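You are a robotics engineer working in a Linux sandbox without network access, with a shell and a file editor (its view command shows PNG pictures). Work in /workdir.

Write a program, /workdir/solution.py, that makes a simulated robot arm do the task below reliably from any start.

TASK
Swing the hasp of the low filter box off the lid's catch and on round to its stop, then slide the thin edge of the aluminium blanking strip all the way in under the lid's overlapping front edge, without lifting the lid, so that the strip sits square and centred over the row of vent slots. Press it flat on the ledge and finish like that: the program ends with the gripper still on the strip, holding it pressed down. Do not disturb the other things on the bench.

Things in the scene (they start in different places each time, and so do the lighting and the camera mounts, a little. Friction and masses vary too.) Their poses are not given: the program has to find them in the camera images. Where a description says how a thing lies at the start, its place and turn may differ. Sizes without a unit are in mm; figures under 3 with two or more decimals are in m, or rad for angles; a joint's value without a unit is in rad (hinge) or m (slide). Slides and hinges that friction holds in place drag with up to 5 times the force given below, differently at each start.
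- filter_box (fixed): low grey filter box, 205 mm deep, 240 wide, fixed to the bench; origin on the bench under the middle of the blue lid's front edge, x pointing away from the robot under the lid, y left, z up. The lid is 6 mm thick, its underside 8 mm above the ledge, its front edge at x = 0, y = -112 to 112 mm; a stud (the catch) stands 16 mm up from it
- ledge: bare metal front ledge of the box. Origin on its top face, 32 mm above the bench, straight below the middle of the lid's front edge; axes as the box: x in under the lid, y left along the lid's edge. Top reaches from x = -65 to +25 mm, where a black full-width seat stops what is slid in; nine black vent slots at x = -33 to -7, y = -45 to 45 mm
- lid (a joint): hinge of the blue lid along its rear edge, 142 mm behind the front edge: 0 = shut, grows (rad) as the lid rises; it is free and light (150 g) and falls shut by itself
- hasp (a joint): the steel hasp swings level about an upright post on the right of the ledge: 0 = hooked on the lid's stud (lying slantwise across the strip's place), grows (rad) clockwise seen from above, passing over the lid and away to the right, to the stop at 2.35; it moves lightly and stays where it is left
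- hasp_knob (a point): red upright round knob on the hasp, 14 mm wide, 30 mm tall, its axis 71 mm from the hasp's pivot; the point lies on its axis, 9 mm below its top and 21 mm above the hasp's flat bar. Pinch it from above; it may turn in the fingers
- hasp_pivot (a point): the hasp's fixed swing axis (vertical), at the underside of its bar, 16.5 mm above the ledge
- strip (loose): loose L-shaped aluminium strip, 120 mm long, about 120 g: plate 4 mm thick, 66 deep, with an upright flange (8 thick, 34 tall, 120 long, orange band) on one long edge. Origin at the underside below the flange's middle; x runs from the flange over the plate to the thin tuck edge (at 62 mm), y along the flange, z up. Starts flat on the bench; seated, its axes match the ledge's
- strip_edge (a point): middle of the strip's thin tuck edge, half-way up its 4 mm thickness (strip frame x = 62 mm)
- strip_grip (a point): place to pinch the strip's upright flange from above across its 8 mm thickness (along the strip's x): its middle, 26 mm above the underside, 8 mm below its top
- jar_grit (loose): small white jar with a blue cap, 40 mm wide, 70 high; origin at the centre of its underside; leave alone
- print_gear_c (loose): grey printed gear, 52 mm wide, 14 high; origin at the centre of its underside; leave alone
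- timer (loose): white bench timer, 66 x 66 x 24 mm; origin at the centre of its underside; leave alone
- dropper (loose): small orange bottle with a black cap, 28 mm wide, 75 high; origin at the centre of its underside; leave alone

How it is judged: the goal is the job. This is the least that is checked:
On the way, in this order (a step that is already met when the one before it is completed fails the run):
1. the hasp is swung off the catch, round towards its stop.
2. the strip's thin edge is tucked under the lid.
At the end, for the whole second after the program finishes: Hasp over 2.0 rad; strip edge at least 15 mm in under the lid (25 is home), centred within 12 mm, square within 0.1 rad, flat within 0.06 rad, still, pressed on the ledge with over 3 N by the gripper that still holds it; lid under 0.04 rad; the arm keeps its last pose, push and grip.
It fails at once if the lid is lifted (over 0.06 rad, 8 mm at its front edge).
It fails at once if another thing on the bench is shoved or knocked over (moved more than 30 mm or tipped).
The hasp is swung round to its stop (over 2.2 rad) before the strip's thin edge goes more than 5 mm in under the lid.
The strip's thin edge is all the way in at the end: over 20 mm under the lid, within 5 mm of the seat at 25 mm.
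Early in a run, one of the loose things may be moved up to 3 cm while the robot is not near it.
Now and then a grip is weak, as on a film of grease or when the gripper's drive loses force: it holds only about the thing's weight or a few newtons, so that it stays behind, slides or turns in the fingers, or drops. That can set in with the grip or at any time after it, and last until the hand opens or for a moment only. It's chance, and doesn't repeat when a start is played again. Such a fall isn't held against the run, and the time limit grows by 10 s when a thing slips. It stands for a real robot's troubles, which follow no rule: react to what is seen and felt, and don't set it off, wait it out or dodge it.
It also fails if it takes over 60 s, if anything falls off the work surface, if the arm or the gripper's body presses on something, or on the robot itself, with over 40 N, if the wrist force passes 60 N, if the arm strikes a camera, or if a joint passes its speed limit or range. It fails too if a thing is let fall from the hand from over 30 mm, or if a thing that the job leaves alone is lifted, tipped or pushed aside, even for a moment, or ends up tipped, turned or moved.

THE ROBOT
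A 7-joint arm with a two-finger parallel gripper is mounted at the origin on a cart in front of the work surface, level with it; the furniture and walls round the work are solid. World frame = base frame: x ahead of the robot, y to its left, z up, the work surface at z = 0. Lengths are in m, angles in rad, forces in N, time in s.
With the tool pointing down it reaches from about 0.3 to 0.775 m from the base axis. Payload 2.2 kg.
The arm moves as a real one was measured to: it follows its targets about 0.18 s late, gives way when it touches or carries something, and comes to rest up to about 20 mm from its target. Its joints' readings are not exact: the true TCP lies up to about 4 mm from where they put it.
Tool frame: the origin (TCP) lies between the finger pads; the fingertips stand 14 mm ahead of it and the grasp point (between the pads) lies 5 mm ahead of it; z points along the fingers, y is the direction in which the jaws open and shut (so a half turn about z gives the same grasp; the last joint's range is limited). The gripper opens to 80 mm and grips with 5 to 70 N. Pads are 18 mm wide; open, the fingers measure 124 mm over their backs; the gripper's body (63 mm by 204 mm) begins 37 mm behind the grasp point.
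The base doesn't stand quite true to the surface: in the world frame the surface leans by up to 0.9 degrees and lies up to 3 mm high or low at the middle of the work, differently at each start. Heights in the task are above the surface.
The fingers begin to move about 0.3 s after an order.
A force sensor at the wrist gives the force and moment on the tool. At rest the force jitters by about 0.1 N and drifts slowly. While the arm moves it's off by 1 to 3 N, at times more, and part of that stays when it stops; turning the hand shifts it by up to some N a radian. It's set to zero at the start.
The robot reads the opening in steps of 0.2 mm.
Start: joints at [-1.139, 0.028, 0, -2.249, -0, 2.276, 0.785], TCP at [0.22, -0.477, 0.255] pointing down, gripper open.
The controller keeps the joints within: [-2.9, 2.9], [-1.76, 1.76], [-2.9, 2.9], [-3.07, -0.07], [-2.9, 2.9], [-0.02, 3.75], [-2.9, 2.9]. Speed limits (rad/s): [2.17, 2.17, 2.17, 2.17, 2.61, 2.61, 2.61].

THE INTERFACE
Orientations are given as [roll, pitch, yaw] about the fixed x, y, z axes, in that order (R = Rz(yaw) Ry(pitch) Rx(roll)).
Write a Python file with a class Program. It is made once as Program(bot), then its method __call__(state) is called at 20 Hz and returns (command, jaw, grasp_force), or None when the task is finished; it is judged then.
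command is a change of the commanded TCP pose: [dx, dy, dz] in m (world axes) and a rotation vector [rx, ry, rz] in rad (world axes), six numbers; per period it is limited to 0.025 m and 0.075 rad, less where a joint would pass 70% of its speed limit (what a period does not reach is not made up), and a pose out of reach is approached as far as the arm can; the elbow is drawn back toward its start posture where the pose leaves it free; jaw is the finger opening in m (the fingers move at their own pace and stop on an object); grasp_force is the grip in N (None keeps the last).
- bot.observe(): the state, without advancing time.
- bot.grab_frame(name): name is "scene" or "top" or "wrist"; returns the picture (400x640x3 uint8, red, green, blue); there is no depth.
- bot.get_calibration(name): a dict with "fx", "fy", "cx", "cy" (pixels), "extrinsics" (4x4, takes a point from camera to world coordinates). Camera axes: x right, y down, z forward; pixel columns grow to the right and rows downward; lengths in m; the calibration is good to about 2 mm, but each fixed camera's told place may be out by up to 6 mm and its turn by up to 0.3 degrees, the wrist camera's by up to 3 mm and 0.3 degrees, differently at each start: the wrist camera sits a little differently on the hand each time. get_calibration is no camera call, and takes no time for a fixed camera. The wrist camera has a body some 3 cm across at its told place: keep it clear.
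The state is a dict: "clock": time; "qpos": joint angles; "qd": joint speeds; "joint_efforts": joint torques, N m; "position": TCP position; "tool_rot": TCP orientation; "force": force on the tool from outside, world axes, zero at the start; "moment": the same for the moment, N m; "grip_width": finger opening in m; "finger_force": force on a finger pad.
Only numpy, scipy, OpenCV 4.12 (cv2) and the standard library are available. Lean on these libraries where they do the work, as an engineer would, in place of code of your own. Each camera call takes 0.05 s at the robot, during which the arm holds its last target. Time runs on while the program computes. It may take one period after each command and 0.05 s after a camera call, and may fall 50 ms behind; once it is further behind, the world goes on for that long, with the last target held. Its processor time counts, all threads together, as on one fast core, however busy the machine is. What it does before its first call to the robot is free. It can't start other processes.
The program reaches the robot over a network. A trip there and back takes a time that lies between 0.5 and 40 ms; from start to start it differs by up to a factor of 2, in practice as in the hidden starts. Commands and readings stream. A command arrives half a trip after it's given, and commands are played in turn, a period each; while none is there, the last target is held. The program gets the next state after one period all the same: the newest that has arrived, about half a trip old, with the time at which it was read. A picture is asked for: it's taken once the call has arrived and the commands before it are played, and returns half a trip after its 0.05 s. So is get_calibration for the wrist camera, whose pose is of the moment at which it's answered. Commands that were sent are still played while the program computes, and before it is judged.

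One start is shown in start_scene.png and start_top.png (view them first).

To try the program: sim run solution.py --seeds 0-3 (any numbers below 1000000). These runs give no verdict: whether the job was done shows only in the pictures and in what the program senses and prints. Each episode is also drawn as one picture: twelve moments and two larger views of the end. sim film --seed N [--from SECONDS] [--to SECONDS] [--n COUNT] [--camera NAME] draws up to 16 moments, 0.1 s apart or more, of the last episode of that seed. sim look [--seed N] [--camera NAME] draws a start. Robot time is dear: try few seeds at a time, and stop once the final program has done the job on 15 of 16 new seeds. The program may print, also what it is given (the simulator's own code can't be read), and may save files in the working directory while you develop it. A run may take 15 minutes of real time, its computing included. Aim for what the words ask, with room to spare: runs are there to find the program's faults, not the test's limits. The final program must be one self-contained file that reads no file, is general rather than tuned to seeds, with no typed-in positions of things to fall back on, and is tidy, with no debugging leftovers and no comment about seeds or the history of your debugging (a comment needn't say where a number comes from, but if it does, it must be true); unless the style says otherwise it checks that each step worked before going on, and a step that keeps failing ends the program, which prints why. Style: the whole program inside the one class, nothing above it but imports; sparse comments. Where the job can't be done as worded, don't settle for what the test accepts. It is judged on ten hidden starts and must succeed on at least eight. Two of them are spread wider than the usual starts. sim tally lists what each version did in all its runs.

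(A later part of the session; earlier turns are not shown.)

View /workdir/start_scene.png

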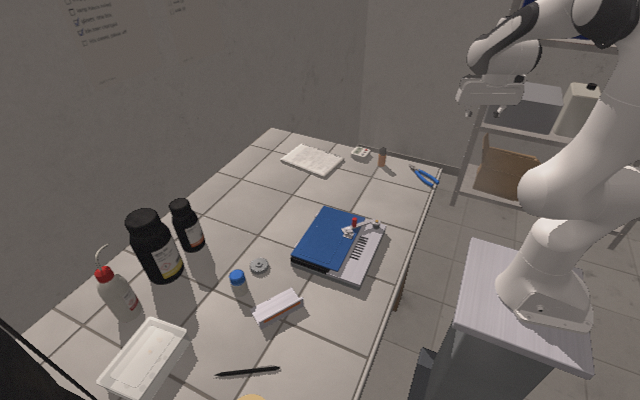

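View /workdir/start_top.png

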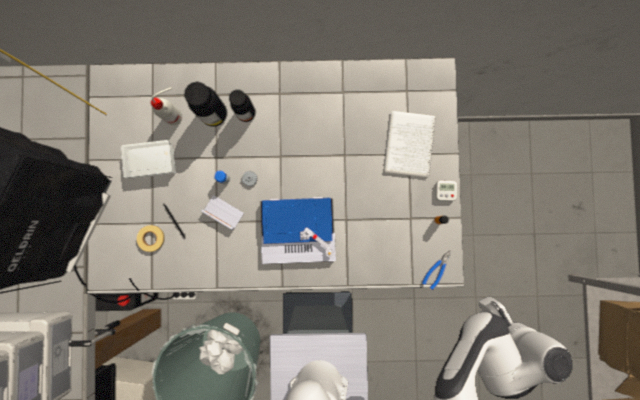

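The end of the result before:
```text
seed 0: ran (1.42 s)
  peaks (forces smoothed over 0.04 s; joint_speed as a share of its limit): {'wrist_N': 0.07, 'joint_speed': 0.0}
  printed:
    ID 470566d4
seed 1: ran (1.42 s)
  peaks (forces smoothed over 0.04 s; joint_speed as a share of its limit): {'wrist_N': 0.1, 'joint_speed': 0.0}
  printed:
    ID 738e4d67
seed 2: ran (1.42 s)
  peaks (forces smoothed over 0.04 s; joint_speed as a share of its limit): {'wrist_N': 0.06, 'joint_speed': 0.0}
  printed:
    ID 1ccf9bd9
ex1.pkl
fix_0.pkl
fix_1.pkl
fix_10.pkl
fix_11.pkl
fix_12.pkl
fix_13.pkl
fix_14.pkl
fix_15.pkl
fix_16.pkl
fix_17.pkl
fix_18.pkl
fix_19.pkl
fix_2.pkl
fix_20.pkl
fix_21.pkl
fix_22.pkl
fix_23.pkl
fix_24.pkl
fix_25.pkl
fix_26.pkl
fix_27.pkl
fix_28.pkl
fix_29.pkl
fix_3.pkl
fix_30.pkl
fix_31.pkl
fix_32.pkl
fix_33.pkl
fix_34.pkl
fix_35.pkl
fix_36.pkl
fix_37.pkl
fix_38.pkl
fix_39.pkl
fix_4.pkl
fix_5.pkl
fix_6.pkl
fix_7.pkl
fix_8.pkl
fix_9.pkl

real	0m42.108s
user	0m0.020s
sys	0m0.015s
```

```bash
cd /workdir; python3 -c "
import cv2,numpy as np,pickle
D=[pickle.load(open(f'd/fix_{i}.pkl','rb')) for i in range(40)]
I=[d['top'][0][90:310,110:480,::-1] for d in D]
cv2.imwrite('m.png',np.vstack([np.hstack(I[i:i+5]) for i in range(0,40,5)]))
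"
```

View /workdir/m.png

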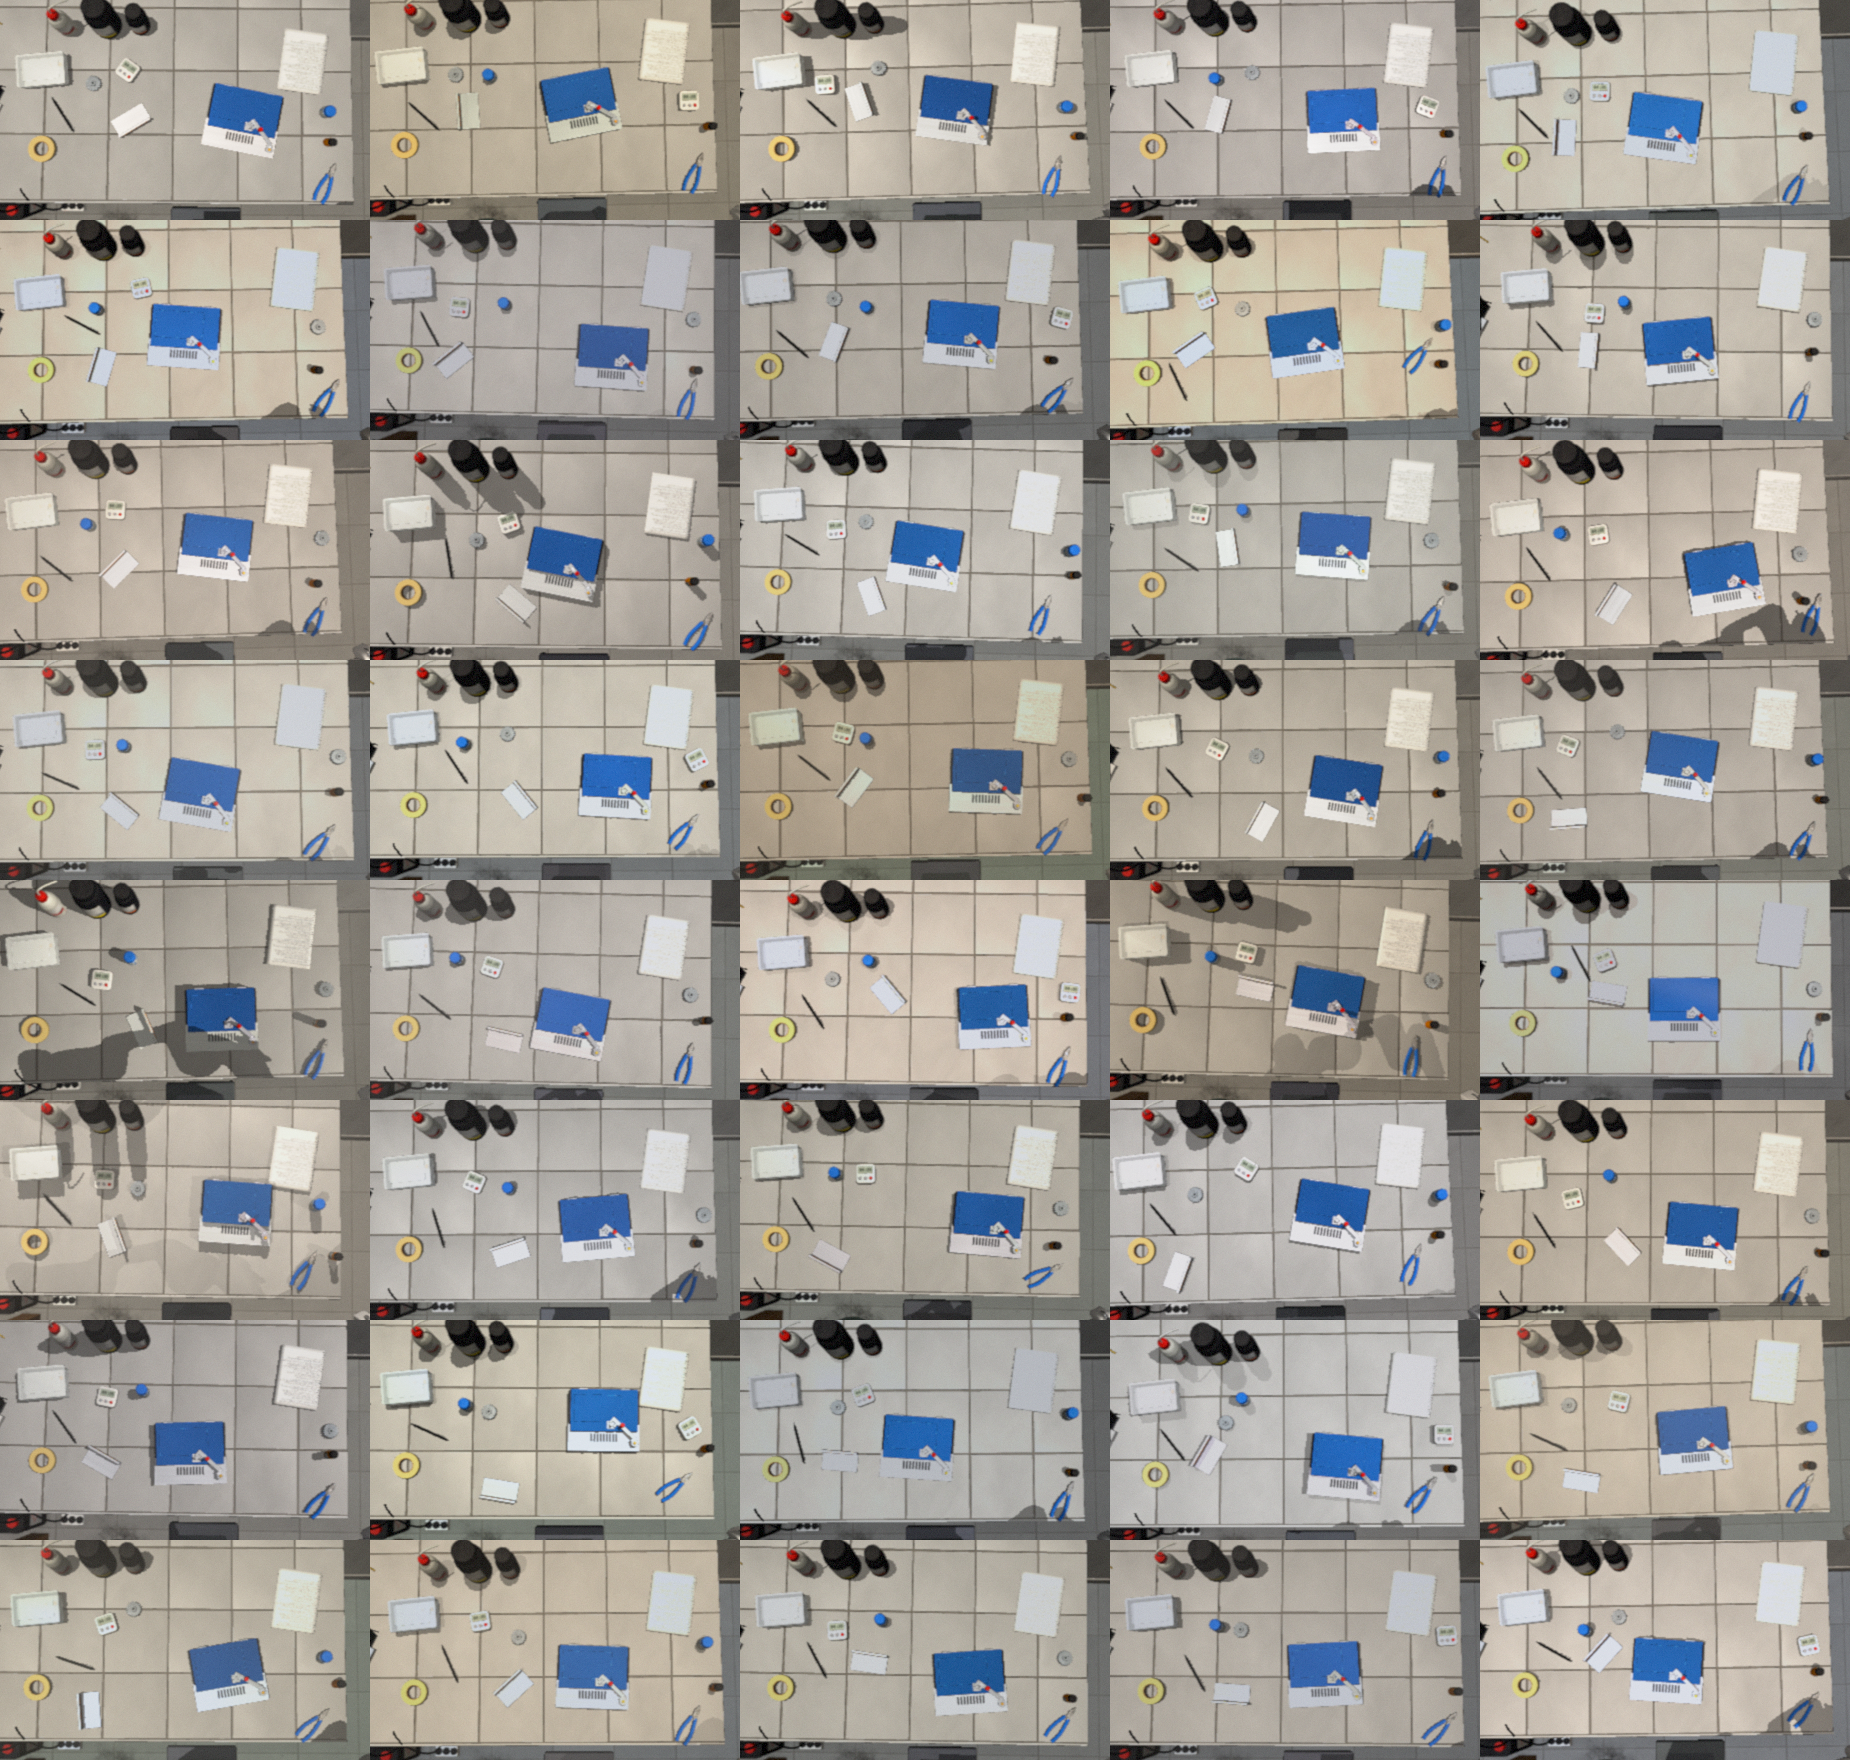

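```bash
cd /workdir; cat > vis.py <<'E'
import cv2, numpy as np
from scipy.spatial.transform import Rotation
class V:
    def __init__(self):
        self.rng=np.random.default_rng(0)
        self.strip_model=self.make_strip(); self.box_model=self.make_box()
    @staticmethod
    def pose(x, y, z, yaw):
        T = np.eye(4); T[:3, :3] = Rotation.from_euler('z', yaw).as_matrix(); T[:3, 3] = x, y, z
        return T
    @staticmethod
    def yaw_of(T): return np.arctan2(T[1,0],T[0,0])
    @staticmethod
    def apply(T,p): return np.asarray(p)@T[:3,:3].T+T[:3,3]
    @staticmethod
    def make_model(lines, solids, step, band=()):
        pts, dirs = [], []
        for a, b in np.array(lines, float):
            length = np.linalg.norm(b - a); n = max(2, round(length / step))
            pts += [a + (b - a) * (i + .5) / n for i in range(n)]
            dirs += [(b - a) / length] * n
        return dict(pts=np.array(pts) / 1e3, dirs=np.array(dirs), solids=np.array(solids) / 1e3, band=np.reshape(band,(-1,3))/1e3)
    def make_strip(self):
        along = [(62, 4), (4, 4), (4, 34), (-4, 34), (-4, 0)]
        lines = [((x, -60, z), (x, 60, z)) for x, z in along]
        for y in (-60, 60):
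            lines += [((x0, y, z0), (x1, y, z1)) for (x0, z0), (x1, z1) in zip(along, along[1:])]
        band=[(x,y,22) for x in(-4.2,4.2) for y in range(-42,43,12)]
        return self.make_model(lines, [((-4, -60, 0), (4, 60, 34)), ((-4, -60, 0), (62, 60, 4))], 6,band)
    def make_box(self):
        lines=[((0,-112,14),(0,112,14)),((-65,-120,0),(-65,120,0))]
        for s in(-1,1): lines+=[((0,112*s,14),(140,112*s,14)),((-65,120*s,0),(0,120*s,0))]
        for y in np.linspace(-42,42,9):
            lines+=[((-33,y+d,0),(-7,y+d,0)) for d in(-2.5,2.5)]
            lines+=[((x,y-2.5,0),(x,y+2.5,0)) for x in(-33,-7)]
        return self.make_model(lines,[((0,-112,8),(142,112,14))],8)
    def make_view(self, img, cal, name):
        K = np.array([[cal['fx'], 0, cal['cx']], [0, cal['fy'], cal['cy']], [0, 0, 1]])
        T = np.array(cal['extrinsics'])
        log = cv2.GaussianBlur(np.log(img.astype(np.float32) + 12), (0, 0), .7)
        mix = np.float32([[1/3, 1/3, 1/3], [.9, 0, -.9], [-.5, 1, -.5]])
        f = cv2.transform(log, mix)
        gx, gy = (cv2.Scharr(f, -1, *d, scale=1 / 32) for d in ((1, 0), (0, 1)))
        one=np.ones((1,3),np.float32)
        xx, yy, xy = (cv2.transform(m,one) for m in (gx * gx, gy * gy, gx * gy))
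        peak = cv2.dilate(xx + yy, np.ones((3, 3))) + .018 ** 2
        orange=np.clip((log[...,0]-log[...,2]-.45)/.3,0,1)*np.clip((log[...,0]-log[...,1]-.25)/.15,0,1)
        return dict(img=img, T=T, P=K @ np.linalg.inv(T)[:3], maps={0:cv2.merge([(yy - xx) / peak, -2 * xy / peak,orange])})
    @staticmethod
    def project(view,p):
        h=np.asarray(p)@view['P'][:,:3].T+view['P'][:,3]
        return h[...,:2]/h[...,2:]
    @staticmethod
    def on_plane(view,uv,z):
        ray=np.c_[uv,np.ones(len(uv))]@np.linalg.inv(view['P'][:,:3]).T
        eye=view['T'][:3,3]
        return eye+ray*(z-eye[2])/ray[:,2:]
    def visible(self,view,model,T,pts):
        eye=self.apply(np.linalg.inv(T),view['T'][:3,3])
        ok=np.ones(len(pts),bool)
        for lo,hi in model['solids']:
            a,b=(lo+2e-4-pts)/(eye-pts+1e-9),(hi-2e-4-pts)/(eye-pts+1e-9)
            ok&=np.minimum(a,b).max(1).clip(0)>np.maximum(a,b).min(1)
        uv=self.project(view,self.apply(T,pts))
        return ok&np.all((uv>2)&(uv<(637,397)),axis=1)
    def scorer(self,view,model,T,blur):
        if blur not in view['maps']: view['maps'][blur]=cv2.GaussianBlur(view['maps'][0],(0,0),blur)*max(1,blur)
        maps=view['maps'][blur]
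        seen=self.visible(view,model,T,model['pts'])
        band=model['band'][self.visible(view,model,T,model['band'])]
        pts=model['pts'][seen]; n=len(pts)
        if n<10: return lambda Ts: np.zeros(len(Ts))
        d=self.project(view,self.apply(T,pts+1e-3*model['dirs'][seen]))-self.project(view,self.apply(T,pts))
        w=np.linalg.norm(d,axis=1); w/=w.sum()
        ang=2*np.arctan2(d[:,1],d[:,0])
        W=np.zeros((n+len(band),3),np.float32)
        W[:n,0],W[:n,1]=w*np.cos(ang),w*np.sin(ang)
        W[n:,2]=.15/8
        X=np.c_[np.r_[pts,band],np.ones(len(W))].T.astype(np.float32)
        def score(Ts):
            h=((view['P']@Ts).astype(np.float32).reshape(-1,4)@X).reshape(len(Ts),3,-1)
            return cv2.remap(maps,h[:,0]/h[:,2],h[:,1]/h[:,2],cv2.INTER_LINEAR).reshape(len(Ts),-1)@W.ravel()
        return score
    def fit(self,views,model,T,spread,blurs,n=300,rounds=3,centre=(0,0,0)):
        spread=np.array(spread,float); mean=np.zeros(6); cov=np.diag(spread**2)
        best=T; centre=np.array(centre); keep=np.zeros(6)
        for blur in blurs:
            scorers=[self.scorer(v,model,best,blur) for v in views]
            for _ in range(rounds):
                x=self.rng.multivariate_normal(mean,cov,n,method='eigh',check_valid='ignore'); x[0]=mean; x[1]=keep
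                D=np.tile(np.eye(4),(n,1,1)); D[:,:3,:3]=Rotation.from_rotvec(x[:,3:]).as_matrix(); D[:,:3,3]=x[:,:3]+centre-D[:,:3,:3]@centre
                Ts=T@D
                s=np.mean([f(Ts) for f in scorers],axis=0)
                order=np.argsort(-s); elite=x[order[:n//12]]
                mean=elite.mean(0); cov=.85*np.cov(elite.T)+.15*cov
                best=Ts[order[0]]; keep=x[order[0]]
        return best,float(np.mean([self.scorer(v,model,best,0)(best[None])[0] for v in views]))
    def coarse_box(self,view):
        r,g,b=cv2.split(view['img'].astype(np.float32))
        mask=((b>1.45*r+8)&(b>1.15*g)).astype(np.uint8)
        best=None
        for c in cv2.findContours(mask,cv2.RETR_EXTERNAL,cv2.CHAIN_APPROX_NONE)[0]:
            if len(c)<60: continue
            p=self.on_plane(view,c[:,0],.046)[:,:2]
            (x,y),(w,h),a=cv2.minAreaRect(p.astype(np.float32))
            a=np.radians(a)+(np.pi/2 if w>h else 0); a=(a+np.pi/2)%np.pi-np.pi/2
            err=abs(min(w,h)-.142)+abs(max(w,h)-.224)
            if best is None or err<best[0]: best=err,self.pose(x-.071*np.cos(a),y-.071*np.sin(a),.032,a)
        return best
    def strip_candidates(self,views,box,z=0,count=8):
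        cell=.003; x0,y0=.25,-.6; nx,ny=184,400
        layers=[]
        for v in views:
            for h in(.004,.034):
                H=v['P']@np.array([[0,cell,x0],[cell,0,y0],[0,0,z+h],[0,0,1]])
                m=cv2.warpPerspective(v['maps'][0],H,(ny,nx),flags=cv2.INTER_LINEAR|cv2.WARP_INVERSE_MAP)
                layers.append(m)
        return layers
E
cat > t1.py <<'E'
from vis import *
import pickle
v=V(); P,L=pickle.load(open('d/ex1.pkl','rb'))
W=[v.make_view(p[1],p[2],p[0]) for p in P]
e,B=v.coarse_box(W[0]); print(e,B[:3,3],v.yaw_of(B))
def draw(w,m,T,k=2):
    im=cv2.resize(w['img'][...,::-1],None,fx=k,fy=k,interpolation=cv2.INTER_CUBIC)
    for key,c in(('pts',(0,255,0)),('band',(255,0,255))):
      p=m[key][v.visible(w,m,T,m[key])]
      for u in v.project(w,v.apply(T,p)): cv2.circle(im,tuple(np.round((u+.5)*k-.5).astype(int).tolist()),1,c,-1)
    return im
if __name__=='__main__':
  B,s=v.fit(W[:1],v.box_model,B,[.003,.003,0,0,0,.02],[1,0]); print(B[:3,3],v.yaw_of(B),s)
  out=[]
  for i in(3,8):
    B2,s=v.fit([W[i]],v.box_model,B,[.008,.008,.002,0,0,.02],[6,3,1.5,0],n=1000); print(B2[:3,3],v.yaw_of(B2),s)
    out.append(draw(W[i],v.box_model,B2))
  cv2.imwrite('m.png',np.vstack(out))
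E
python3 t1.py
```

View /workdir/m.png

```text
0.004878627538681013 [ 0.54345248 -0.10789259  0.032     ] -0.19514845519773605
[ 0.54321105 -0.10802658  0.032     ] -0.1999682569095815 0.4832409620285034
[ 0.53660882 -0.11931207  0.03257935] -0.22586177887427805 0.6882522106170654
[ 0.54108313 -0.1158607   0.03422038] -0.21704878767136476 0.7166430950164795
```

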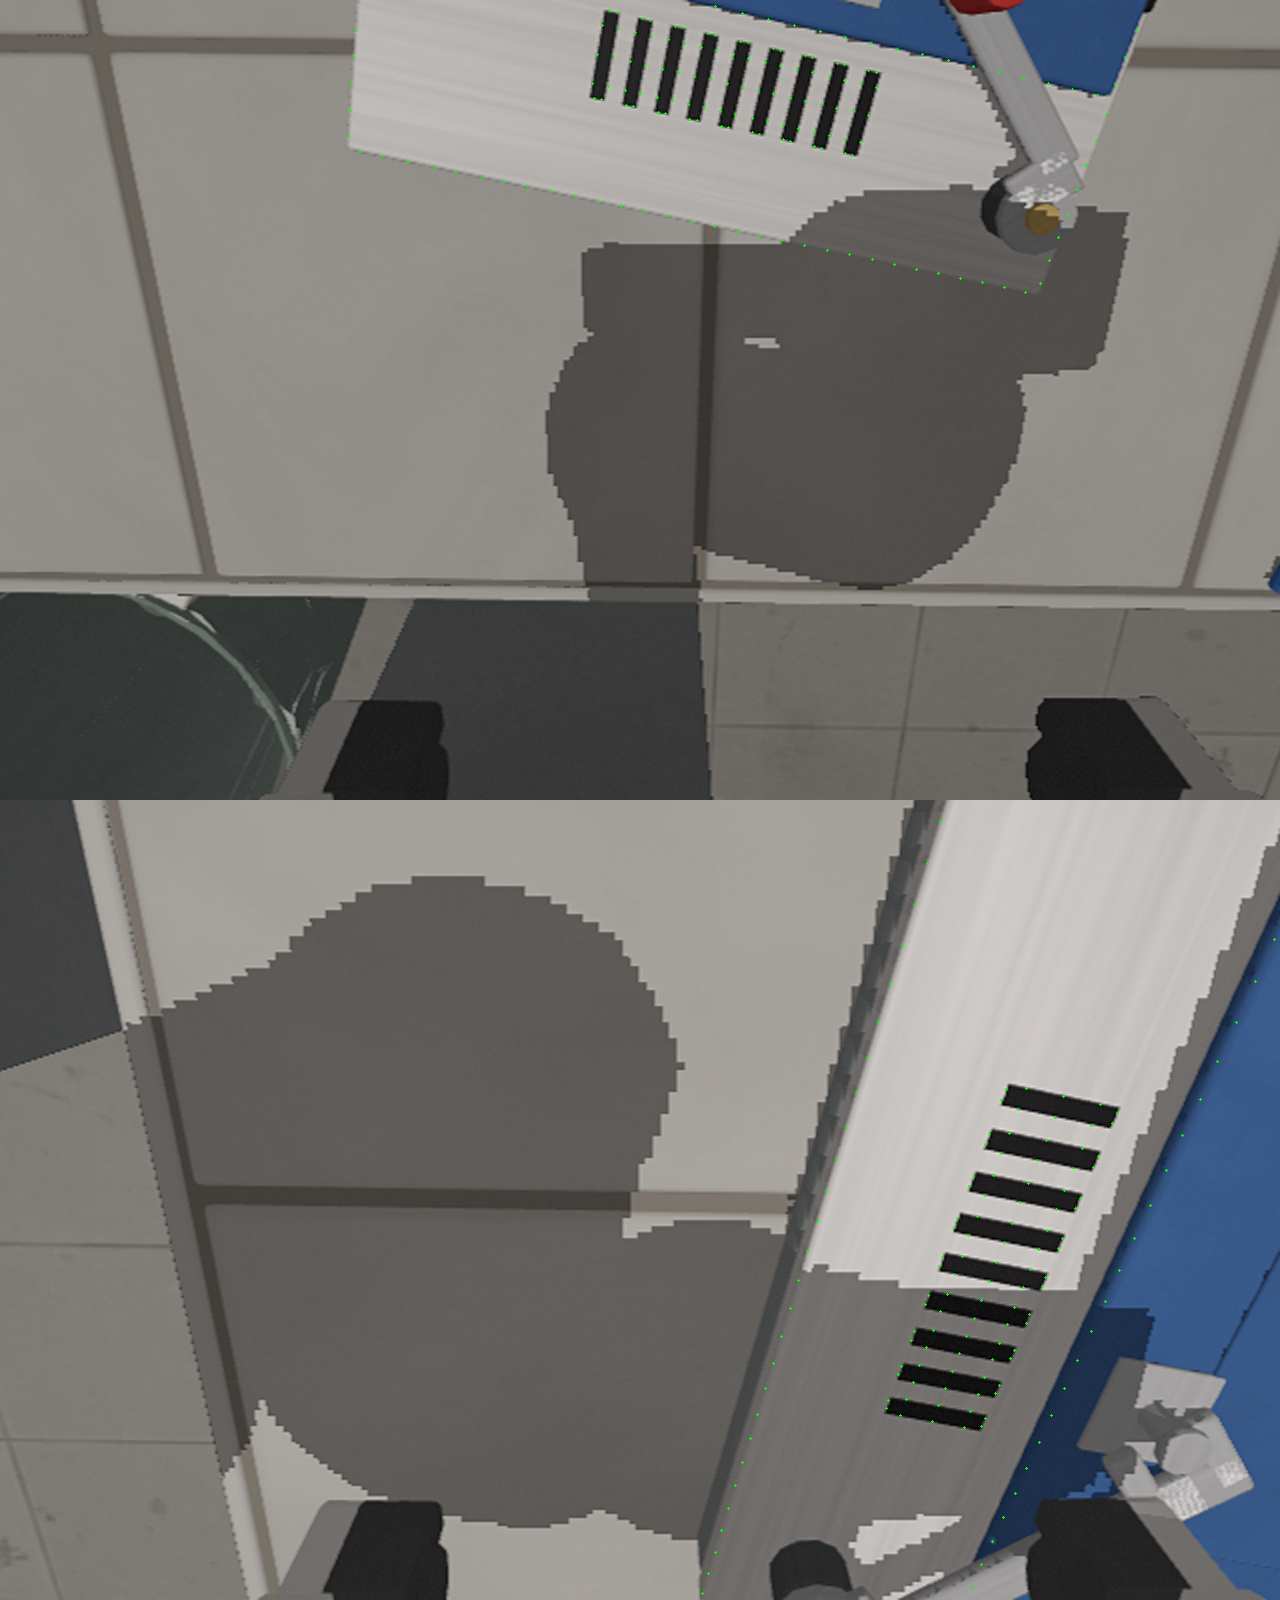

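```bash
cd /workdir; python3 - <<'E'
s=open('vis.py').read()
a=s.index("    def make_view"); b=s.index("    @staticmethod\n    def project")
s=s[:a]+'''    @staticmethod
    def features(img):
        log = cv2.GaussianBlur(np.log(img.astype(np.float32) + 12), (0, 0), .7)
        f = cv2.transform(log, np.float32([[1/3, 1/3, 1/3], [.9, 0, -.9], [-.5, 1, -.5]]))
        gx, gy = (cv2.Scharr(f, -1, *d, scale=1 / 32) for d in ((1, 0), (0, 1)))
        xx, yy, xy = (cv2.transform(m, np.ones((1, 3))) for m in (gx * gx, gy * gy, gx * gy))
        peak = cv2.dilate(xx + yy, np.ones((3, 3))) + .018 ** 2
        orange=np.clip((log[...,0]-log[...,2]-.45)/.3,0,1)*np.clip((log[...,0]-log[...,1]-.25)/.15,0,1)
        return cv2.merge([(yy - xx) / peak, -2 * xy / peak,orange])
    def make_view(self, img, cal, name):
        K = np.array([[cal['fx'], 0, cal['cx']], [0, cal['fy'], cal['cy']], [0, 0, 1]])
        T = np.array(cal['extrinsics'])
        return dict(img=img, T=T, P=K @ np.linalg.inv(T)[:3], maps={0:self.features(img)})
'''+s[b:]
a=s.index("    def strip_candidates")
s=s[:a]+'''    CELL=.003; CORNER=(.2,-.6); GRID=(200,400)
    def make_templates(self):
        m=self.strip_model; out=[]
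        flat=np.abs(m['dirs'][:,2])<.5
        for yaw in np.arange(60)*np.pi/30:
            R=self.pose(0,0,0,yaw)[:3,:3]
            k=np.zeros((2,2)+self.GRID,np.float32)
            for p,d in zip(m['pts'][flat]@R.T,m['dirs'][flat]@R.T):
                i,j=np.round(-p[:2]/self.CELL).astype(int); a=2*np.arctan2(d[0],d[1])
                k[int(p[2]>.02),:,i,j]+=np.cos(a),np.sin(a)
            out.append((yaw,fft.rfft2(gaussian_filter(k/flat.sum(),(0,0,.7,.7),mode='wrap'))))
        return out
    def strip_candidates(self,views,box,z=0,count=8):
        c=self.CELL; x0,y0=self.CORNER
        total=np.zeros((len(self.templates),)+self.GRID,np.float32)
        for v in views:
            layers=[]
            for h in(.004,.034):
                H=v['P']@np.array([[0,c,x0],[c,0,y0],[0,0,z+h],[0,0,1]])
                flat=cv2.warpPerspective(v['img'],H,self.GRID[::-1],flags=cv2.INTER_LINEAR|cv2.WARP_INVERSE_MAP,borderMode=cv2.BORDER_REPLICATE)
                layers.append(cv2.split(self.features(flat))[:2])
            spectrum=fft.rfft2(np.array(layers))
            for i,(_,k) in enumerate(self.templates):
                total[i]+=cv2.dilate(fft.irfft2((spectrum*k).sum((0,1))),np.ones((5,5)))
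        xy=np.moveaxis(np.indices(self.GRID),0,-1)*c+self.CORNER
        local=(xy-box[:2,3])@box[:2,:2]
        best,turn=total.max(0),total.argmax(0)
        reach=np.linalg.norm(xy,axis=2)
        best[(np.abs(local[...,0]-.038)<.103)&(np.abs(local[...,1])<.12)|(reach<.28)|(reach>.8)]=-1
        best=cv2.GaussianBlur(best,(0,0),1)
        found=[]
        for _ in range(count):
            at=np.unravel_index(best.argmax(),best.shape); raw=best[at]
            best[np.linalg.norm(xy-xy[at],axis=2)<.025]=-1
            T=self.pose(*xy[at],z,self.templates[turn[at]][0])
            fits=[self.fit([v],self.strip_model,T,[.005,.005,0,0,0,.05],[1.2,0],n=120,rounds=2,centre=(.03,0,0)) for v in views]
            found.append((np.mean([f[1] for f in fits]),fits,raw))
        return sorted(found,key=lambda f:-f[0])
'''
s=s.replace("import Rotation\n","import Rotation\nfrom scipy import fft\nfrom scipy.ndimage import gaussian_filter\n").replace("self.box_model=self.make_box()","self.box_model=self.make_box(); self.templates=self.make_templates()")
open('vis.py','w').write(s)
E
cat > t2.py <<'E'
from t1 import *
import time
cv2.setNumThreads(1)
out=[]
for i in range(40):
    d=pickle.load(open(f'd/fix_{i}.pkl','rb')); t=time.process_time()
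    W=[v.make_view(*d[n],n) for n in('top','scene')]
    e,B=v.coarse_box(W[0]); F=v.strip_candidates(W,B)
    S=F[0][1][0][0]; S2=F[0][1][1][0]
    print(i,round(e,3),B[:2,3].round(3),round(v.yaw_of(B),2),S[:2,3].round(3),round(v.yaw_of(S),2),(S2-S)[:2,3].round(3),[(round(float(f[0]),2),round(float(f[2]),2),int(1e3*np.linalg.norm(f[1][0][0][:2,3]-S[:2,3]))) for f in F[:4]],round(time.process_time()-t,2))
    u=(v.project(W[1],v.apply(S2,[.03,0,0]))*2).astype(int)
    out.append(cv2.getRectSubPix(draw(W[1],v.strip_model,S2),(200,200),u.tolist()))
cv2.imwrite('m.png',np.vstack([np.hstack(out[i:i+8]) for i in range(0,40,8)]))
E
OMP_NUM_THREADS=1 python3 t2.py
```

View /workdir/m.png

```text
0.004878627538681013 [ 0.54345248 -0.10789259  0.032     ] -0.19514845519773605
0 0.005 [ 0.543 -0.108] -0.2 [0.558 0.245] 0.54 [-0.008 -0.007] [(0.47, 0.72, 0), (0.42, 0.72, 478), (0.4, 0.69, 554), (0.4, 0.71, 398)] 0.24
1 0.006 [ 0.56  -0.033] 0.18 [0.526 0.188] 3.13 [ 0.003 -0.001] [(0.42, 0.73, 0), (0.42, 0.73, 85), (0.42, 0.71, 196), (0.41, 0.73, 236)] 0.2
2 0.007 [ 0.56  -0.031] -0.17 [0.648 0.265] 1.88 [-0.008  0.003] [(0.48, 0.72, 0), (0.37, 0.71, 334), (0.37, 0.71, 342), (0.36, 0.66, 537)] 0.2
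3 0.004 [ 0.519 -0.096] 0.03 [0.577 0.297] 1.31 [0.002 0.007] [(0.51, 0.78, 0), (0.41, 0.7, 131), (0.39, 0.73, 290), (0.38, 0.72, 381)] 0.21
4 0.005 [0.525 0.064] -0.17 [0.545 0.417] -1.64 [ 0.002 -0.003] [(0.55, 0.93, 0), (0.45, 0.73, 581), (0.42, 0.73, 68), (0.42, 0.72, 150)] 0.21
5 0.005 [0.544 0.065] -0.09 [0.496 0.374] -1.86 [ 0.005 -0.003] [(0.5, 0.85, 0), (0.42, 0.73, 540), (0.41, 0.73, 78), (0.4, 0.71, 754)] 0.21
6 0.004 [ 0.468 -0.137] -0.05 [0.5   0.412] -2.45 [0.012 0.005] [(0.46, 0.76, 0), (0.41, 0.75, 240), (0.4, 0.73, 235), (0.4, 0.69, 301)] 0.2
7 0.004 [ 0.537 -0.078] -0.11 [0.548 0.313] 1.2 [-0.004  0.   ] [(0.52, 0.79, 0), (0.41, 0.66, 694), (0.39, 0.71, 241), (0.39, 0.67, 271)] 0.21
8 0.005 [0.529 0.017] 0.11 [0.579 0.409] -2.56 [0.005 0.001] [(0.58, 0.84, 0), (0.42, 0.69, 153), (0.38, 0.7, 354), (0.38, 0.71, 305)] 0.19
9 0.004 [0.498 0.026] 0.11 [0.534 0.311] 1.5 [-0.011  0.003] [(0.53, 0.86, 0), (0.47, 0.73, 286), (0.46, 0.73, 320), (0.45, 0.68, 255)] 0.2
10 0.004 [ 0.567 -0.056] -0.14 [0.562 0.289] -2.38 [ 0.    -0.004] [(0.52, 0.83, 0), (0.4, 0.71, 669), (0.39, 0.74, 260), (0.39, 0.71, 257)] 0.23
11 0.006 [0.531 0.046] -0.19 [0.522 0.265] -3.14 [-0.01   0.009] [(0.42, 0.71, 0), (0.41, 0.71, 430), (0.4, 0.72, 215), (0.4, 0.71, 517)] 0.23
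12 0.004 [0.543 0.062] -0.13 [0.453 0.209] 1.94 [-0.003 -0.003] [(0.59, 0.84, 0), (0.43, 0.75, 98), (0.41, 0.7, 378), (0.4, 0.67, 460)] 0.22
13 0.004 [ 0.566 -0.054] -0.1 [0.608 0.27 ] 1.69 [-0.005 -0.003] [(0.57, 0.9, 0), (0.43, 0.74, 653), (0.41, 0.71, 525), (0.41, 0.71, 74)] 0.21
14 0.004 [ 0.48  -0.128] 0.15 [0.456 0.265] -2.15 [0.01  0.006] [(0.49, 0.74, 0), (0.42, 0.67, 202), (0.41, 0.68, 104), (0.4, 0.7, 166)] 0.23
15 0.003 [0.482 0.027] -0.18 [0.489 0.271] 2.44 [-0.002 -0.003] [(0.47, 0.75, 0), (0.42, 0.69, 221), (0.38, 0.69, 199), (0.38, 0.69, 377)] 0.21
16 0.005 [ 0.5   -0.136] -0.07 [0.526 0.049] 3.14 [0.001 0.013] [(0.42, 0.72, 0), (0.41, 0.72, 253), (0.4, 0.7, 342), (0.39, 0.75, 306)] 0.21
17 0.004 [ 0.506 -0.131] -0.06 [0.55  0.326] -2.23 [ 0.011 -0.003] [(0.47, 0.76, 0), (0.43, 0.74, 704), (0.41, 0.71, 377), (0.41, 0.71, 144)] 0.23
18 0.006 [ 0.497 -0.079] -0.17 [0.447 0.216] -2.08 [-0.002 -0.004] [(0.51, 0.84, 0), (0.43, 0.71, 100), (0.4, 0.72, 277), (0.37, 0.74, 397)] 0.22
19 0.005 [0.582 0.018] -0.18 [0.427 0.393] 0.06 [-0.011 -0.006] [(0.51, 0.76, 0), (0.42, 0.7, 773), (0.4, 0.69, 158), (0.4, 0.67, 231)] 0.23
20 0.006 [ 0.461 -0.078] 0.02 [0.558 0.106] -1.58 [-0.008 -0.003] [(0.41, 0.68, 0), (0.39, 0.69, 287), (0.38, 0.7, 376), (0.37, 0.69, 157)] 0.22
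21 0.005 [0.475 0.006] -0.17 [0.487 0.22 ] 2.94 [-0.006 -0.01 ] [(0.44, 0.72, 0), (0.4, 0.7, 55), (0.4, 0.69, 175), (0.4, 0.7, 499)] 0.21
22 0.005 [ 0.494 -0.168] 0.06 [0.622 0.173] 2.29 [-0.008  0.007] [(0.52, 0.76, 0), (0.4, 0.73, 351), (0.4, 0.7, 312), (0.39, 0.74, 323)] 0.21
23 0.006 [ 0.521 -0.058] -0.16 [0.627 0.173] 2.96 [-0.005  0.004] [(0.54, 0.87, 0), (0.42, 0.68, 132), (0.39, 0.65, 564), (0.38, 0.66, 96)] 0.22
24 0.006 [0.482 0.017] 0.0 [0.415 0.058] -3.14 [0.003 0.001] [(0.46, 0.78, 0), (0.45, 0.78, 85), (0.44, 0.72, 84), (0.43, 0.72, 435)] 0.24
25 0.004 [ 0.545 -0.121] -0.05 [0.305 0.178] -0.0 [-0.01  -0.003] [(0.42, 0.7, 0), (0.41, 0.74, 217), (0.39, 0.75, 347), (0.39, 0.72, 215)] 0.2
26 0.003 [ 0.505 -0.079] 0.08 [0.488 0.22 ] -2.83 [0.004 0.008] [(0.48, 0.79, 0), (0.41, 0.71, 60), (0.4, 0.72, 423), (0.39, 0.67, 186)] 0.21
27 0.005 [ 0.508 -0.165] -0.06 [0.403 0.377] -0.47 [-0.     0.006] [(0.42, 0.72, 0), (0.41, 0.71, 170), (0.39, 0.71, 553), (0.38, 0.7, 426)] 0.21
28 0.004 [ 0.544 -0.062] -0.18 [0.395 0.412] 1.23 [-0.002 -0.   ] [(0.59, 0.89, 0), (0.41, 0.75, 457), (0.41, 0.76, 411), (0.41, 0.73, 191)] 0.2
29 0.006 [ 0.494 -0.05 ] -0.09 [0.512 0.189] 2.33 [ 0.01  -0.006] [(0.54, 0.78, 0), (0.45, 0.75, 569), (0.4, 0.72, 108), (0.39, 0.7, 204)] 0.2
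30 0.004 [0.467 0.048] 0.02 [ 0.304 -0.255] 0.02 [-0.001  0.014] [(0.39, 0.68, 0), (0.38, 0.68, 218), (0.38, 0.67, 301), (0.38, 0.68, 84)] 0.22
31 0.001 [ 0.6   -0.109] 0.0 [0.314 0.269] 0.0 [-0.009  0.001] [(0.48, 0.85, 0), (0.44, 0.81, 84), (0.43, 0.79, 17), (0.42, 0.78, 430)] 0.21
32 0.005 [0.512 0.088] -0.07 [0.309 0.021] -3.14 [-0.008 -0.002] [(0.42, 0.74, 0), (0.42, 0.7, 281), (0.41, 0.76, 56), (0.41, 0.74, 450)] 0.21
33 0.007 [ 0.465 -0.088] -0.1 [0.56  0.394] -2.1 [-0.005 -0.004] [(0.49, 0.78, 0), (0.45, 0.79, 295), (0.45, 0.75, 129), (0.43, 0.71, 214)] 0.21
34 0.004 [ 0.512 -0.045] 0.06 [0.453 0.333] 2.94 [0.007 0.006] [(0.55, 0.89, 0), (0.42, 0.71, 265), (0.41, 0.75, 103), (0.41, 0.73, 330)] 0.22
35 0.004 [ 0.486 -0.092] 0.18 [0.4   0.407] -1.47 [ 0.002 -0.013] [(0.62, 0.92, 0), (0.45, 0.88, 70), (0.43, 0.75, 795), (0.43, 0.75, 186)] 0.21
36 0.004 [ 0.485 -0.05 ] -0.04 [0.509 0.233] -2.41 [0.003 0.005] [(0.47, 0.79, 0), (0.42, 0.71, 617), (0.42, 0.79, 238), (0.42, 0.74, 287)] 0.2
37 0.005 [ 0.475 -0.083] 0.08 [0.6   0.257] 3.01 [-0.002  0.001] [(0.51, 0.79, 0), (0.45, 0.84, 66), (0.41, 0.73, 364), (0.39, 0.72, 297)] 0.2
38 0.005 [ 0.502 -0.026] 0.05 [0.452 0.287] -0.07 [-0.012 -0.007] [(0.44, 0.74, 0), (0.43, 0.69, 276), (0.41, 0.72, 669), (0.41, 0.69, 82)] 0.2
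39 0.004 [0.484 0.066] -0.07 [0.605 0.305] -2.31 [ 0.005 -0.005] [(0.51, 0.82, 0), (0.42, 0.73, 478), (0.41, 0.73, 117), (0.4, 0.68, 562)] 0.2
```

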